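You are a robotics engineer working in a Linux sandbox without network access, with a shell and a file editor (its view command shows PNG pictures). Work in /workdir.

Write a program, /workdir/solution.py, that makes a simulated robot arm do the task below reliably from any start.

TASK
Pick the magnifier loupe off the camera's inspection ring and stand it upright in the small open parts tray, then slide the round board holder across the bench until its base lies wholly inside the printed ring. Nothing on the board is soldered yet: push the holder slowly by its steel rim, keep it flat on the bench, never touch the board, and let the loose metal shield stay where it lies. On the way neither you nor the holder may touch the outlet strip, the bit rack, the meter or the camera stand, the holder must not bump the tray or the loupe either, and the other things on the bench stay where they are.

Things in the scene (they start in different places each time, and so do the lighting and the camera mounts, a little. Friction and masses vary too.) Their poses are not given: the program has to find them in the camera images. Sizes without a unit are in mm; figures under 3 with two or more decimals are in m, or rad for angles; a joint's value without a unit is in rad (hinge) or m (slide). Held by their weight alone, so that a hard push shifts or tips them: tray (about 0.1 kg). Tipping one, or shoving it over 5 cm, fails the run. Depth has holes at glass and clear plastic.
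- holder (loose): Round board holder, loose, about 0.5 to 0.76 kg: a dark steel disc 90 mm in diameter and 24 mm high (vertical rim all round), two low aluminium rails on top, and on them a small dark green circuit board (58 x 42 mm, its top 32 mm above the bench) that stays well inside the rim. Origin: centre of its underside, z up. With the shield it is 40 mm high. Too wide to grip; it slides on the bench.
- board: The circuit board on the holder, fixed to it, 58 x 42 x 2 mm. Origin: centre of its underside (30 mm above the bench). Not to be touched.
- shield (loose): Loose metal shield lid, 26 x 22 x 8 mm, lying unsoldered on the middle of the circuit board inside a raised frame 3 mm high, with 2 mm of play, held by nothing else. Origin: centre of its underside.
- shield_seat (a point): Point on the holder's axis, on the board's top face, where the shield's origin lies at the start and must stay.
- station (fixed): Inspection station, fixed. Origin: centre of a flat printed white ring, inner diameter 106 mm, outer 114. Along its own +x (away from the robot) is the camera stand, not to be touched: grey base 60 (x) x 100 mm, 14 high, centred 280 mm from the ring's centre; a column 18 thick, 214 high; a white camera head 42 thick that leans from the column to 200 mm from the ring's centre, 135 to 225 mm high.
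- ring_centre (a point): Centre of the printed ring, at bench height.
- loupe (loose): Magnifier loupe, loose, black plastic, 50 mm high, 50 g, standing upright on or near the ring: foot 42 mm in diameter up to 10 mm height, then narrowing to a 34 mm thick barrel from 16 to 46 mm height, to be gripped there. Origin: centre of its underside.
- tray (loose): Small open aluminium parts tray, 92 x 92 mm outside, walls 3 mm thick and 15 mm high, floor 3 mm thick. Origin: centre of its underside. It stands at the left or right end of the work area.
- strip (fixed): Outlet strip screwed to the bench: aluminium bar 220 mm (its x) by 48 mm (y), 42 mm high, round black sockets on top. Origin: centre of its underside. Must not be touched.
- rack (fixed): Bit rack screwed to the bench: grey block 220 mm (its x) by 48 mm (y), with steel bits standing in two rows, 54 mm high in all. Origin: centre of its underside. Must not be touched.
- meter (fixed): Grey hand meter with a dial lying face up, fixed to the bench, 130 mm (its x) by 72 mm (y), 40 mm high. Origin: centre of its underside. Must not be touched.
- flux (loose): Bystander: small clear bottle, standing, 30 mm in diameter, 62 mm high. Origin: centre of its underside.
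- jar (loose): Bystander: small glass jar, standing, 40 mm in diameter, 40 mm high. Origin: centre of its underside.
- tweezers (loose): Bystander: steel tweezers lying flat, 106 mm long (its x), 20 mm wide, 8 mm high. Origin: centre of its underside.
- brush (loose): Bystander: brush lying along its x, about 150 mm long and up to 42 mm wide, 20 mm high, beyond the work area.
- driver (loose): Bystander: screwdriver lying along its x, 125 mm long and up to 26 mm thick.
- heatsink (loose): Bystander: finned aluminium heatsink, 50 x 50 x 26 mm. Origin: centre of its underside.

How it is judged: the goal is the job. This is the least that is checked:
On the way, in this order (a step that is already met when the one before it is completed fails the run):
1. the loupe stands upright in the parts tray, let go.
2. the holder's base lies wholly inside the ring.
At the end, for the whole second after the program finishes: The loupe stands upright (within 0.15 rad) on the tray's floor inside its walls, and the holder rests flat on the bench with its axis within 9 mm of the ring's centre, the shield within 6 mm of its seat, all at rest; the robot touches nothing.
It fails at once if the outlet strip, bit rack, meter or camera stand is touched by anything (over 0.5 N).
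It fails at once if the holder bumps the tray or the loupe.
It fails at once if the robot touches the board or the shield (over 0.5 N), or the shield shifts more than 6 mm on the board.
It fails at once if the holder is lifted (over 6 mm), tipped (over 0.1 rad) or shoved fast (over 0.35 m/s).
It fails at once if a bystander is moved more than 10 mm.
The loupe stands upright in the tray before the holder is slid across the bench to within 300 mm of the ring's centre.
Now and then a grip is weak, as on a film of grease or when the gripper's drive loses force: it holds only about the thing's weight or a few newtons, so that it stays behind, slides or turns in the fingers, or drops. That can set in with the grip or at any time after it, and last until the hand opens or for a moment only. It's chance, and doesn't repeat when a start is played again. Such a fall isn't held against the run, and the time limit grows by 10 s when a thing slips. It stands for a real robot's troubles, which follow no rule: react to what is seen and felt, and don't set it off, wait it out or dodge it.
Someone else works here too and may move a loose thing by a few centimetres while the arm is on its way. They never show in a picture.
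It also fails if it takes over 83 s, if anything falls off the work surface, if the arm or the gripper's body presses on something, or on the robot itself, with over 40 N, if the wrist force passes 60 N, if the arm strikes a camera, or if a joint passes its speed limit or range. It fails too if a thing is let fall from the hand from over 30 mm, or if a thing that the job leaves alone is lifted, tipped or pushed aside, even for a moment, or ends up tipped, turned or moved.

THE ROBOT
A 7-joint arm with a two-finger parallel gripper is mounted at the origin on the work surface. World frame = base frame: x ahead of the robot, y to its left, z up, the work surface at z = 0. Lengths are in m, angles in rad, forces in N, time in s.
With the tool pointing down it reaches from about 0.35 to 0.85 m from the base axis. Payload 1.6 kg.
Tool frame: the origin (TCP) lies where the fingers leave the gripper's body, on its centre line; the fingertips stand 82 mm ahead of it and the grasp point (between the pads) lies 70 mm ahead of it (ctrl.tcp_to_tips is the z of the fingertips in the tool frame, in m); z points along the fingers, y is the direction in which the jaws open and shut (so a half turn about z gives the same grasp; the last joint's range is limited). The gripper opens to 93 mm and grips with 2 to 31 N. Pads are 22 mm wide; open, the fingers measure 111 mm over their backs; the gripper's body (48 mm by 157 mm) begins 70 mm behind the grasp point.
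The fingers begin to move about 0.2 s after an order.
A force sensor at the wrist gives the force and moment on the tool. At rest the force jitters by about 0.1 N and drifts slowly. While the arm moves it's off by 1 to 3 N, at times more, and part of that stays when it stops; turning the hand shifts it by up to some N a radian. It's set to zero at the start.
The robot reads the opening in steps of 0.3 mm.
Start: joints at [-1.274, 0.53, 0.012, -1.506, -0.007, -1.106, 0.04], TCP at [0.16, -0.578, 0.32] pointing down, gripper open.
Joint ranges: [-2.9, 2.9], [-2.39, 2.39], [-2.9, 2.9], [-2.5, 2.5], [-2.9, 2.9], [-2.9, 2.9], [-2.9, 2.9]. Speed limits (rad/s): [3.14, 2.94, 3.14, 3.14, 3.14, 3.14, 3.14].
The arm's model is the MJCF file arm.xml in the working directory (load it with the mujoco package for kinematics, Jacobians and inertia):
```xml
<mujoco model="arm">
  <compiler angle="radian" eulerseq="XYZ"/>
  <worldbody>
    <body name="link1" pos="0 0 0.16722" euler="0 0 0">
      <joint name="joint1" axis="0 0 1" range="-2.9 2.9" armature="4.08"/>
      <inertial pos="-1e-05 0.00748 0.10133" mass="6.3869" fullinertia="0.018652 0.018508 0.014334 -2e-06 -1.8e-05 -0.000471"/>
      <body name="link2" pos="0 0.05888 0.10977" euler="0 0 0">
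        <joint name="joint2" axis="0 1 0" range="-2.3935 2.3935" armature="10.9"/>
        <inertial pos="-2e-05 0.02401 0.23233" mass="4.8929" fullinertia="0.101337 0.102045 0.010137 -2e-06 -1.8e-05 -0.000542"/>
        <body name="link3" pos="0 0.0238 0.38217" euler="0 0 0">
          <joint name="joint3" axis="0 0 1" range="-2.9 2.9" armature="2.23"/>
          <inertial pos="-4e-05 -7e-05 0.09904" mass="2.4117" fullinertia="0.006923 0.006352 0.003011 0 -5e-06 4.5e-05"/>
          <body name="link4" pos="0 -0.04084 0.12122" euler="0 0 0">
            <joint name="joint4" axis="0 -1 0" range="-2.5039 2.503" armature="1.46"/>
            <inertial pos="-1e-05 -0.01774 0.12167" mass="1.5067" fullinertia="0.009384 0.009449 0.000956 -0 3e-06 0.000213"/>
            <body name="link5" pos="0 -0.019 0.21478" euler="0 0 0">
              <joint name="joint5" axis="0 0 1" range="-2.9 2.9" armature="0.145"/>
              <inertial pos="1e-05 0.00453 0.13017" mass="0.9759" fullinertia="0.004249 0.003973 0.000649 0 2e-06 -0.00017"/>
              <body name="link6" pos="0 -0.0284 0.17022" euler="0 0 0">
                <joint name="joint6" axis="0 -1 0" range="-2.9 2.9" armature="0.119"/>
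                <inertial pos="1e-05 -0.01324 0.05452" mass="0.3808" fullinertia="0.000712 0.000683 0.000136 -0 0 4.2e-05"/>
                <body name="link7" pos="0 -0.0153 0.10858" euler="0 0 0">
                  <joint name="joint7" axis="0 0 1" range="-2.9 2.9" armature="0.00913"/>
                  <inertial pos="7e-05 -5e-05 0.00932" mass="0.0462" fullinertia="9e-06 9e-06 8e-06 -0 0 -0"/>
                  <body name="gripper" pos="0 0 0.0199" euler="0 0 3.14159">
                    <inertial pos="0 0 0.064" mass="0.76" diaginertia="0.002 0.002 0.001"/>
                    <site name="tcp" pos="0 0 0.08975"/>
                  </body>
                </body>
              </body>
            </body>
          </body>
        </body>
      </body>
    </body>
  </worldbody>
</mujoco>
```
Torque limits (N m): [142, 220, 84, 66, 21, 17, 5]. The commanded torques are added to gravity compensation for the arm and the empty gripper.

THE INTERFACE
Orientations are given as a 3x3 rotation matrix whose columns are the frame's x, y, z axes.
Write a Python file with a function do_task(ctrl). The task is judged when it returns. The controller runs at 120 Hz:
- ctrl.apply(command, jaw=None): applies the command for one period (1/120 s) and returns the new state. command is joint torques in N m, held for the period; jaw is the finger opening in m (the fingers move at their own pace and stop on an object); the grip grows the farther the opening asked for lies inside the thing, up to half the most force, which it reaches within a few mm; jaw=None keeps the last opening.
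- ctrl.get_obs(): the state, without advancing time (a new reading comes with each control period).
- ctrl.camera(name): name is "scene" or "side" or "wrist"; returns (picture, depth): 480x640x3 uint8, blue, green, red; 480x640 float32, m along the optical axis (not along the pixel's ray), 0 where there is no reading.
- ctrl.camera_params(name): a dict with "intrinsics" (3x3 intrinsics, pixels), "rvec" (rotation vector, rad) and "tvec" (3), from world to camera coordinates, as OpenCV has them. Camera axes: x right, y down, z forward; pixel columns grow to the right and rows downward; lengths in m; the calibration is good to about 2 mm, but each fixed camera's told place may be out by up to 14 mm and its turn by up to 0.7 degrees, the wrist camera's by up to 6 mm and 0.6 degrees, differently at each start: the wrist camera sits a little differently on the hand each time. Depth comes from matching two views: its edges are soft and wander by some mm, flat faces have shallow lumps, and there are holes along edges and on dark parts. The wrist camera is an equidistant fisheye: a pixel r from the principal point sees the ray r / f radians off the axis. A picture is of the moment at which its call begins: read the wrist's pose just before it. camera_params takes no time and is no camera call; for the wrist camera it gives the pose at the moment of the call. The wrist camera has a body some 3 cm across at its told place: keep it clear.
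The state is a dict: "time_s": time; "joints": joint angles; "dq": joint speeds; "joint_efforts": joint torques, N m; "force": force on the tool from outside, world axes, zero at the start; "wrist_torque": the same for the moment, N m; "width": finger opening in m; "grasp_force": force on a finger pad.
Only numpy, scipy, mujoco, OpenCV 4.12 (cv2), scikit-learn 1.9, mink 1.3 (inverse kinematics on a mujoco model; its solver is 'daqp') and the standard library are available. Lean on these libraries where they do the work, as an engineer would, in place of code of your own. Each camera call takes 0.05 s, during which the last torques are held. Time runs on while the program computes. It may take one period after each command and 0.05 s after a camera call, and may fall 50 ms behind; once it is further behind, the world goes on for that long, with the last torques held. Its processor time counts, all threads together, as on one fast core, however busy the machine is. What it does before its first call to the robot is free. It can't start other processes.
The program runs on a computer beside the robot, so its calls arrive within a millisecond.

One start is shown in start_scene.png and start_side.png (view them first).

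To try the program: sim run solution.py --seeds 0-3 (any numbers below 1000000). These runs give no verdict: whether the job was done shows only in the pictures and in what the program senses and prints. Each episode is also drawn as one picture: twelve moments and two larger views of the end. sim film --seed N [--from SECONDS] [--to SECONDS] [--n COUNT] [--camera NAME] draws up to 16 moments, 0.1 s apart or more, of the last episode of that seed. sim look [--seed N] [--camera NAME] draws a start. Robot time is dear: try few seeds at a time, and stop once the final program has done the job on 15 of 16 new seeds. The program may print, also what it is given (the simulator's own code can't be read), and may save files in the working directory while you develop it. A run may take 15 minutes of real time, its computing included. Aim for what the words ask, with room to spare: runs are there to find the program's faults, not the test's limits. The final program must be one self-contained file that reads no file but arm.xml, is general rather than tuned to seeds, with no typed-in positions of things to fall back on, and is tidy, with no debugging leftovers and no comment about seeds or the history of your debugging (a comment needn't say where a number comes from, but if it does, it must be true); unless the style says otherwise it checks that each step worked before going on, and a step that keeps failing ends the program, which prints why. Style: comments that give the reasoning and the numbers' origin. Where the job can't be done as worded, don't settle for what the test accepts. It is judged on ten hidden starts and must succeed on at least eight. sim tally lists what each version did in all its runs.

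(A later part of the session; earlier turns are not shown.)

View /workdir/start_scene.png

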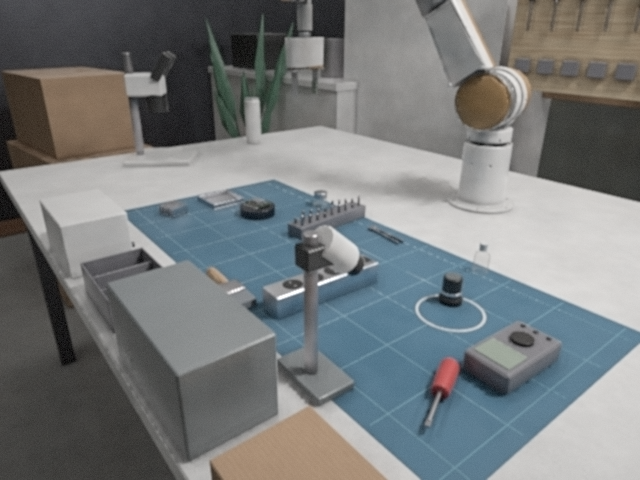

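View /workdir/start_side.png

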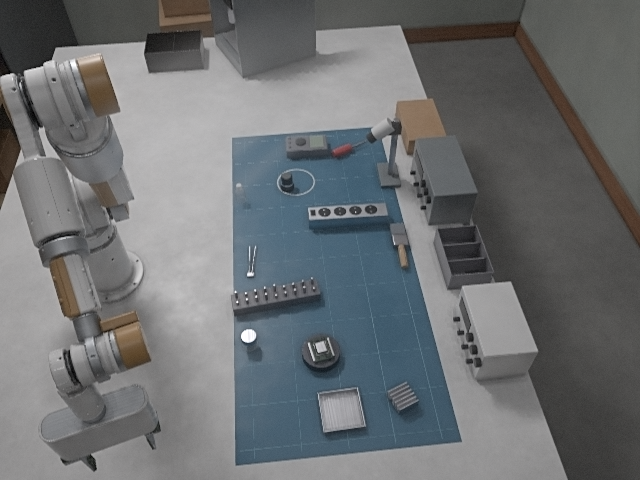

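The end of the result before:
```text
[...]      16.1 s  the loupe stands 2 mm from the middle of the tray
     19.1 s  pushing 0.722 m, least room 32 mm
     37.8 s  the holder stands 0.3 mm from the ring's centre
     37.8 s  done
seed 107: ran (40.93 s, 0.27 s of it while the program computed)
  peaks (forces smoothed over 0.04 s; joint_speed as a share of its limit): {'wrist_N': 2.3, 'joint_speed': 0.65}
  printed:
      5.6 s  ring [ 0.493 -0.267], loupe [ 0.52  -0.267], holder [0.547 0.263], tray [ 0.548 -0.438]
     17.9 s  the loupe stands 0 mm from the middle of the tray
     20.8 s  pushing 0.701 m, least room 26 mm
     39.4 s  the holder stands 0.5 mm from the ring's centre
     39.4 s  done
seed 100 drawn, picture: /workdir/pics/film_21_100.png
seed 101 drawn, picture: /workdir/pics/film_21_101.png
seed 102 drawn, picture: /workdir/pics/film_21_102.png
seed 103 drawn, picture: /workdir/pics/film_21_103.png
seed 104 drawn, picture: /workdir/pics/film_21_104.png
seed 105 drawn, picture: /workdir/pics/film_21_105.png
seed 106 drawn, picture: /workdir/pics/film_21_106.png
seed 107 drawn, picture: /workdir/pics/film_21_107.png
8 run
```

```bash
cd /workdir; sim run solution.py --seeds 108-115 | grep -v drawn; python - <<'E'
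import cv2,glob,numpy as np
for n,r in (('m0.png',range(100,108)),('m.png',range(108,116))):
    o=[]
    for s in r:
        i=cv2.imread(sorted(glob.glob(f'pics/film_*_{s}.png'))[-1])[675:].copy();cv2.putText(i,str(s),(10,430),0,1.2,(0,0,255),3);o.append(cv2.resize(i,None,fx=.75,fy=.75,interpolation=cv2.INTER_AREA))
    cv2.imwrite(n,np.vstack([np.hstack(o[k:k+2]) for k in range(0,8,2)]))
E
```

View /workdir/m0.png

View /workdir/m.png

```text
seed 108: ran (45.13 s, 0.23 s of it while the program computed)
  peaks (forces smoothed over 0.04 s; joint_speed as a share of its limit): {'wrist_N': 2.25, 'joint_speed': 0.55}; upsets: ['tray was moved 27 mm at 16.2 s']
  printed:
      5.5 s  ring [ 0.494 -0.25 ], loupe [ 0.502 -0.271], holder [0.534 0.28 ], tray [0.554 0.436]
     18.2 s  the tray has moved
     22.5 s  the loupe stands 3 mm from the middle of the tray
     25.6 s  pushing 0.677 m, least room 13 mm
     43.6 s  the holder stands 0.5 mm from the ring's centre
     43.6 s  done
seed 109: ran (41.91 s, 0.28 s of it while the program computed)
  peaks (forces smoothed over 0.04 s; joint_speed as a share of its limit): {'wrist_N': 3.73, 'joint_speed': 0.62}
  printed:
      5.6 s  ring [ 0.502 -0.264], loupe [ 0.48  -0.257], holder [0.563 0.307], tray [ 0.554 -0.436]
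     18.1 s  the loupe stands 2 mm from the middle of the tray
     21.1 s  pushing 0.744 m, least room 14 mm
     40.4 s  the holder stands 0.4 mm from the ring's centre
     40.4 s  done
seed 110: ran (43.86 s, 0.24 s of it while the program computed)
  peaks (forces smoothed over 0.04 s; joint_speed as a share of its limit): {'wrist_N': 2.23, 'joint_speed': 0.55}
  printed:
      5.6 s  ring [ 0.533 -0.28 ], loupe [ 0.554 -0.284], holder [0.52 0.28], tray [0.55  0.436]
     21.6 s  the loupe stands 0 mm from the middle of the tray
     24.6 s  pushing 0.663 m, least room 32 mm
     42.4 s  the holder stands 0.4 mm from the ring's centre
     42.4 s  done
seed 111: ran (39.13 s, 0.18 s of it while the program computed)
  peaks (forces smoothed over 0.04 s; joint_speed as a share of its limit): {'wrist_N': 3.36, 'joint_speed': 0.44}
  printed:
      5.5 s  ring [0.501 0.27 ], loupe [0.504 0.294], holder [ 0.517 -0.287], tray [0.558 0.432]
     16.1 s  the loupe stands 2 mm from the middle of the tray
     19.0 s  pushing 0.707 m, least room 23 mm
     37.6 s  the holder stands 0.7 mm from the ring's centre
     37.6 s  done
seed 112: ran (43.68 s, 0.22 s of it while the program computed)
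  peaks (forces smoothed over 0.04 s; joint_speed as a share of its limit): {'wrist_N': 2.35, 'joint_speed': 0.53}
  printed:
      5.5 s  ring [ 0.545 -0.25 ], loupe [ 0.535 -0.268], holder [0.54  0.252], tray [0.532 0.436]
     21.3 s  the loupe stands 2 mm from the middle of the tray
     24.7 s  pushing 0.640 m, least room 24 mm
     42.2 s  the holder stands 0.5 mm from the ring's centre
     42.2 s  done
seed 113: ran (39.8 s, 0.12 s of it while the program computed)
  peaks (forces smoothed over 0.04 s; joint_speed as a share of its limit): {'wrist_N': 3.52, 'joint_speed': 0.49}
  printed:
      5.5 s  ring [0.539 0.279], loupe [0.52  0.307], holder [ 0.498 -0.294], tray [0.534 0.434]
     15.9 s  the loupe stands 2 mm from the middle of the tray
     18.9 s  pushing 0.746 m, least room 23 mm
     38.3 s  the holder stands 0.2 mm from the ring's centre
     38.3 s  done
seed 114: ran (38.98 s, 0.23 s of it while the program computed)
  peaks (forces smoothed over 0.04 s; joint_speed as a share of its limit): {'wrist_N': 3.93, 'joint_speed': 0.44}
  printed:
      5.5 s  ring [0.494 0.26 ], loupe [0.515 0.255], holder [ 0.499 -0.292], tray [0.54  0.436]
     16.2 s  the loupe stands 1 mm from the middle of the tray
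     19.2 s  pushing 0.688 m, least room 31 mm
     37.5 s  the holder stands 0.3 mm from the ring's centre
     37.5 s  done
seed 115: ran (38.26 s, 0.23 s of it while the program computed)
  peaks (forces smoothed over 0.04 s; joint_speed as a share of its limit): {'wrist_N': 3.48, 'joint_speed': 0.46}
  printed:
      5.5 s  ring [0.518 0.26 ], loupe [0.513 0.282], holder [ 0.497 -0.285], tray [0.53 0.43]
     16.1 s  the loupe stands 2 mm from the middle of the tray
     19.0 s  pushing 0.669 m, least room 32 mm
     36.8 s  the holder stands 0.4 mm from the ring's centre
     36.8 s  done
8 run
```

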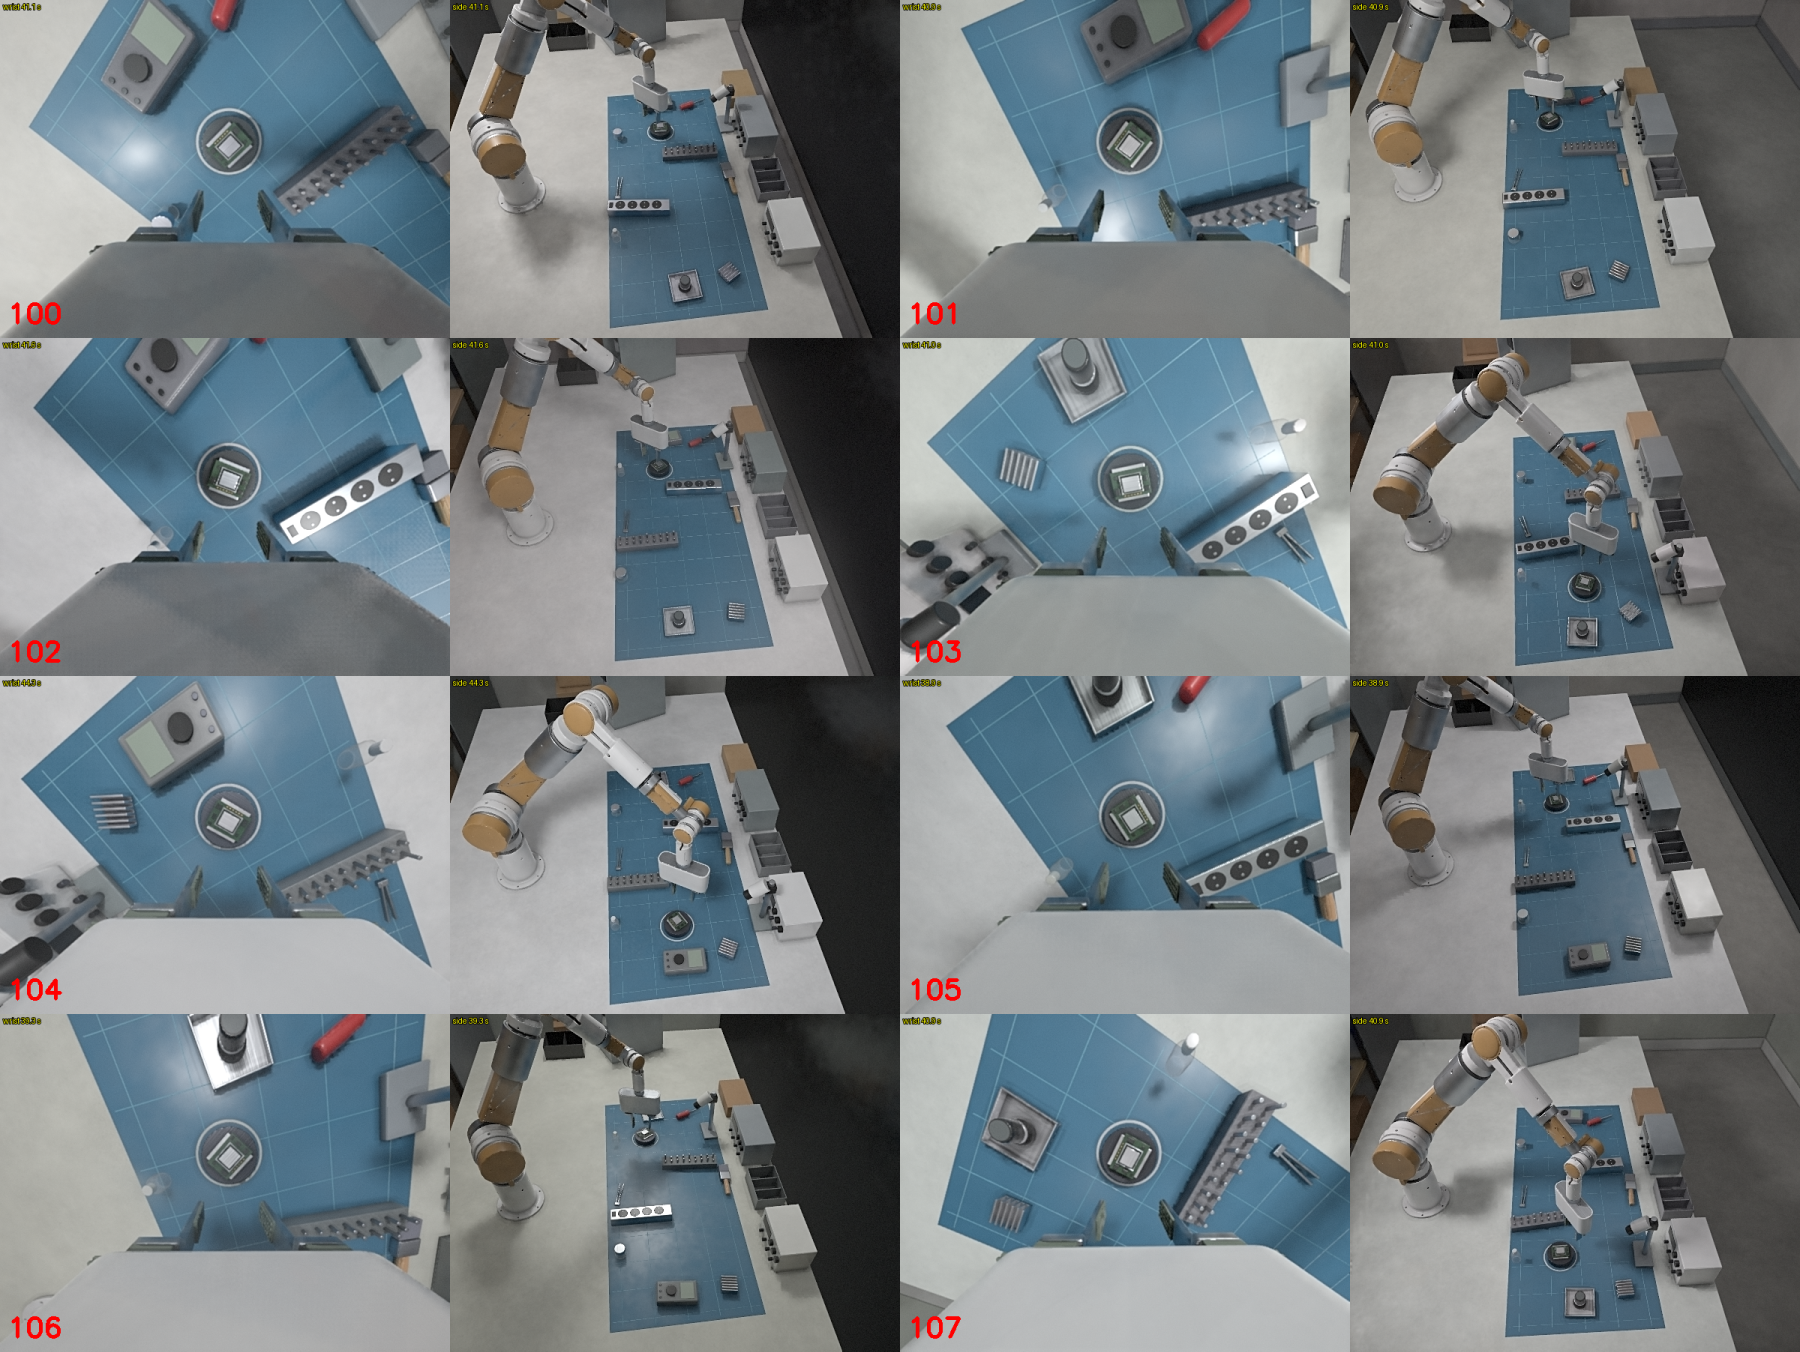

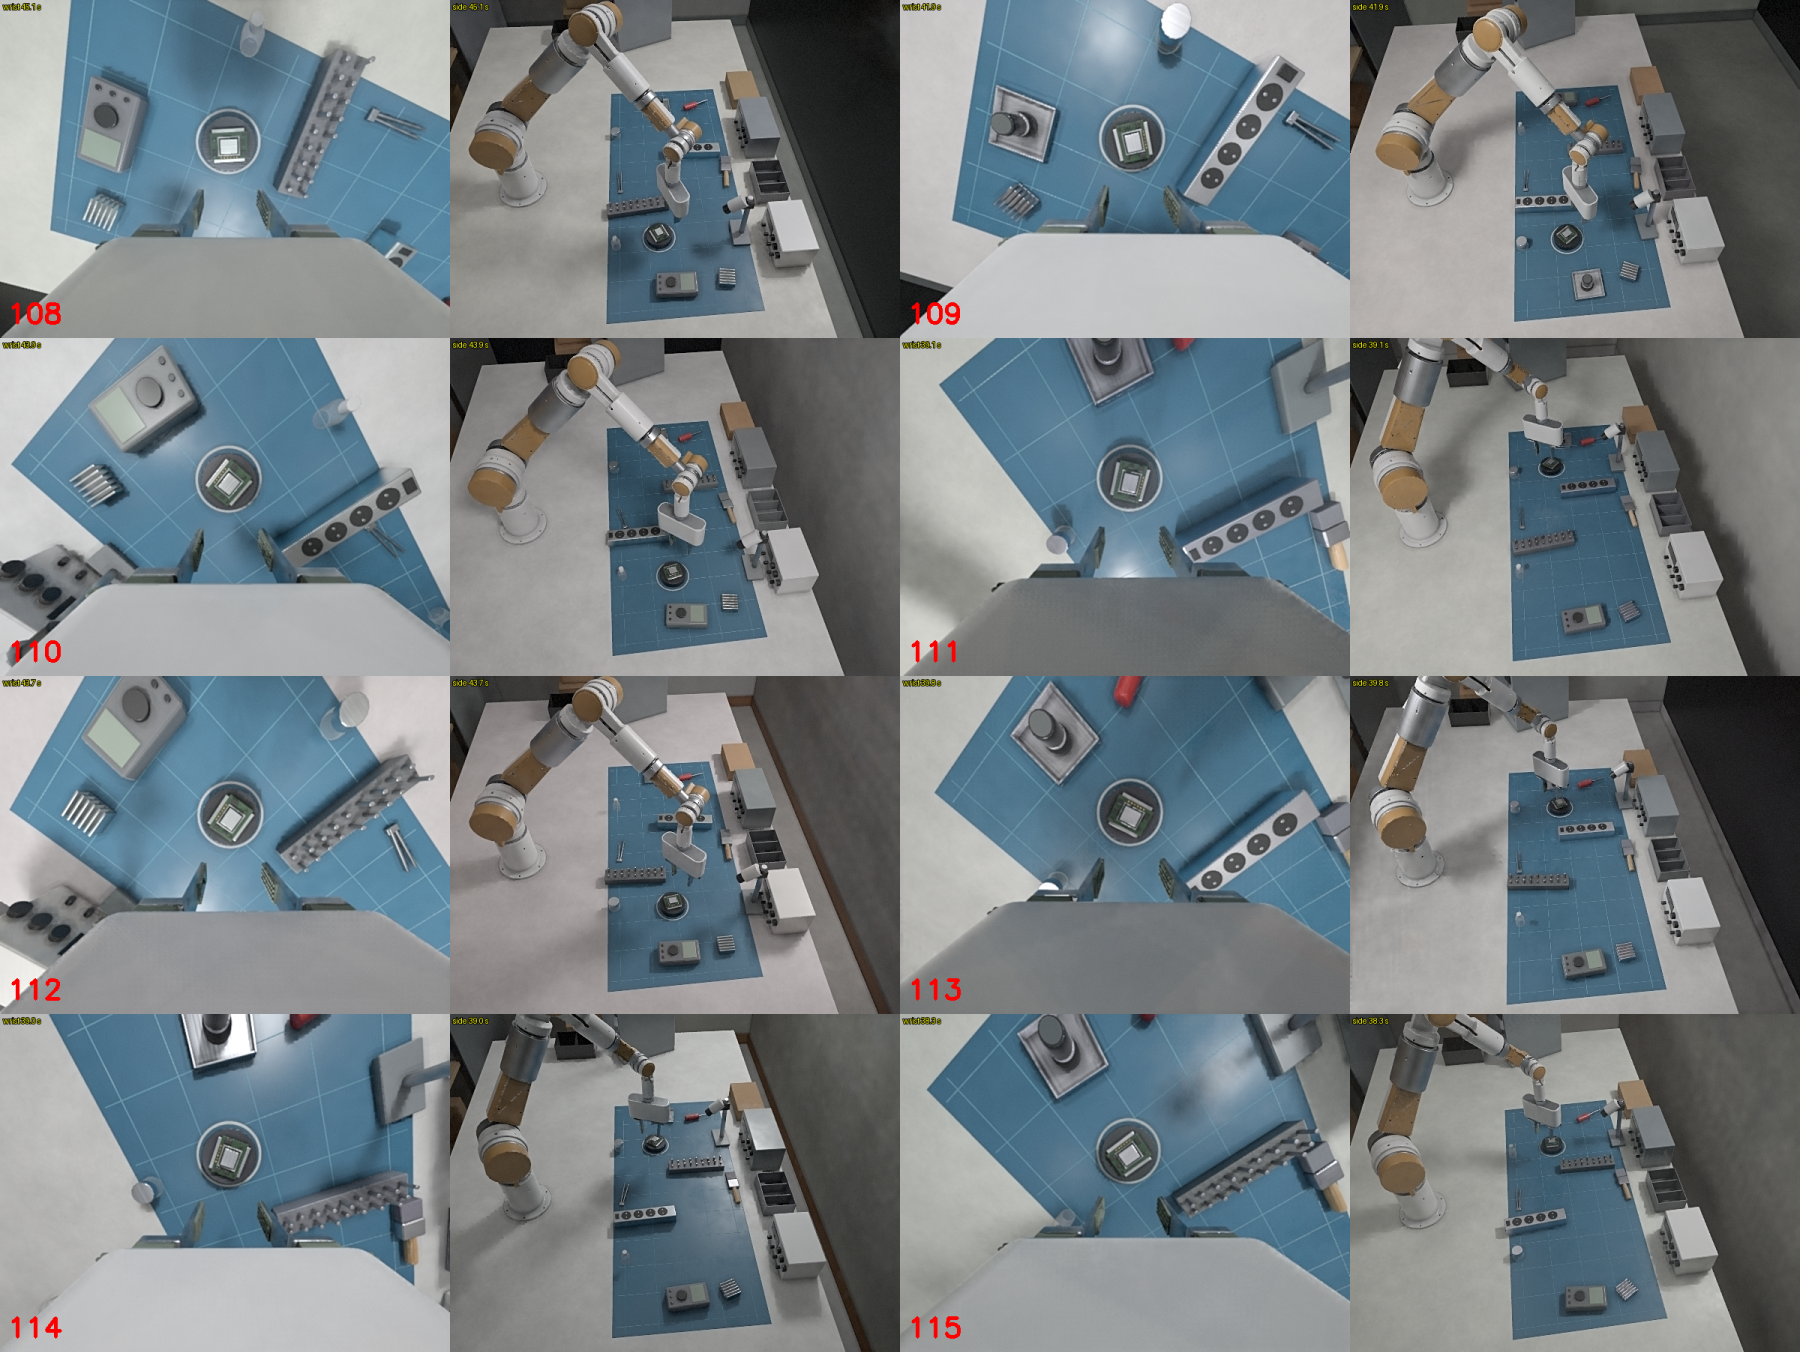

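```bash
cd /workdir; python - <<'E'
import cv2,glob,numpy as np
cv2.imwrite('pics/hidden_trays.png',np.hstack([cv2.resize(cv2.imread(sorted(glob.glob(f'pics/film_*_{s}.png'))[-1])[450:675,900:],None,fx=1.5,fy=1.5,interpolation=cv2.INTER_CUBIC) for s in (104,108,110,112)]))
E
sim tally; rm -rf data __pycache__ a.py b.py c.py ed.py arm_part.py grab.py dev.py devtail.py inj.py injtail.py tools.py m.png m0.png m1.png; ls; grep -n -i "seed\|pickle\|debug" solution.py
```

View /workdir/pics/hidden_trays.png

```text
version 1, grab.py: 1 runs, on seeds 0; peak wrist force 0 N, highest fall 0 mm, largest shift of a thing to be left alone 0 mm
version 2, grab.py: 2 runs, on seeds 0-1; peak wrist force 3 N, highest fall 0 mm, largest shift of a thing to be left alone 0 mm
version 3, dev.py: 1 runs, on seeds 0; peak wrist force 3 N, highest fall 0 mm, largest shift of a thing to be left alone 0 mm
version 4, dev.py: 1 runs, on seeds 0; peak wrist force 3 N, highest fall 0 mm, largest shift of a thing to be left alone 0 mm
version 5, dev.py: 6 runs, on seeds 1-6; peak wrist force 16 N, highest fall 0 mm, largest shift of a thing to be left alone 0 mm
version 6, inj.py: 1 runs, on seeds 0; peak wrist force 3 N, highest fall 14 mm, largest shift of a thing to be left alone 0 mm
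version 7, inj.py: 1 runs, on seeds 0; peak wrist force 3 N, highest fall 17 mm, largest shift of a thing to be left alone 0 mm
version 8, solution.py as it stands: 16 runs, on seeds 100-115; peak wrist force 4 N, highest fall 0 mm, largest shift of a thing to be left alone 0 mm
arm.xml
pics
solution.py
start_scene.png
start_side.png
```

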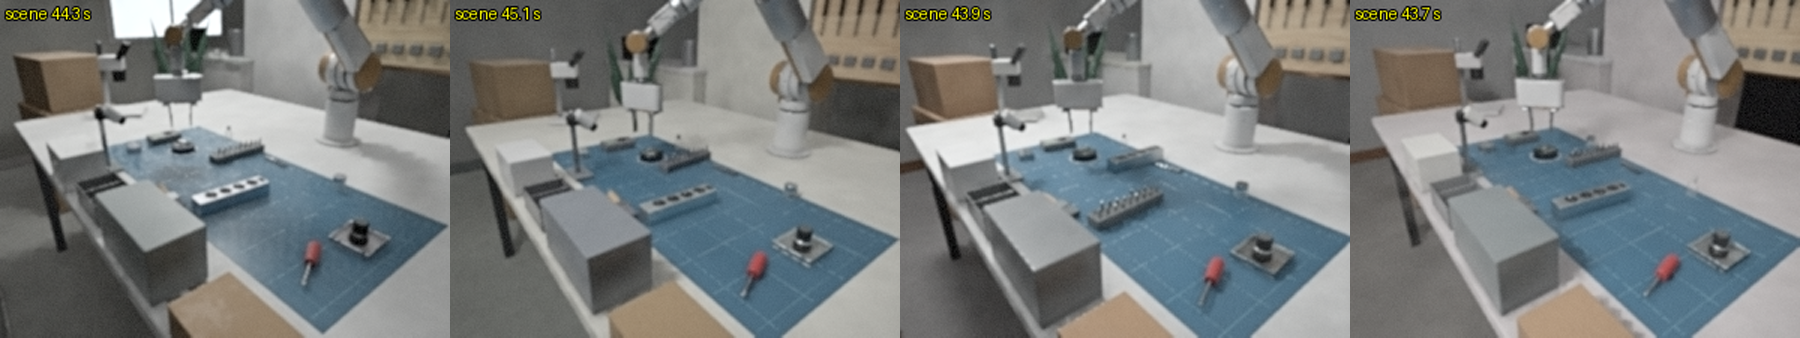

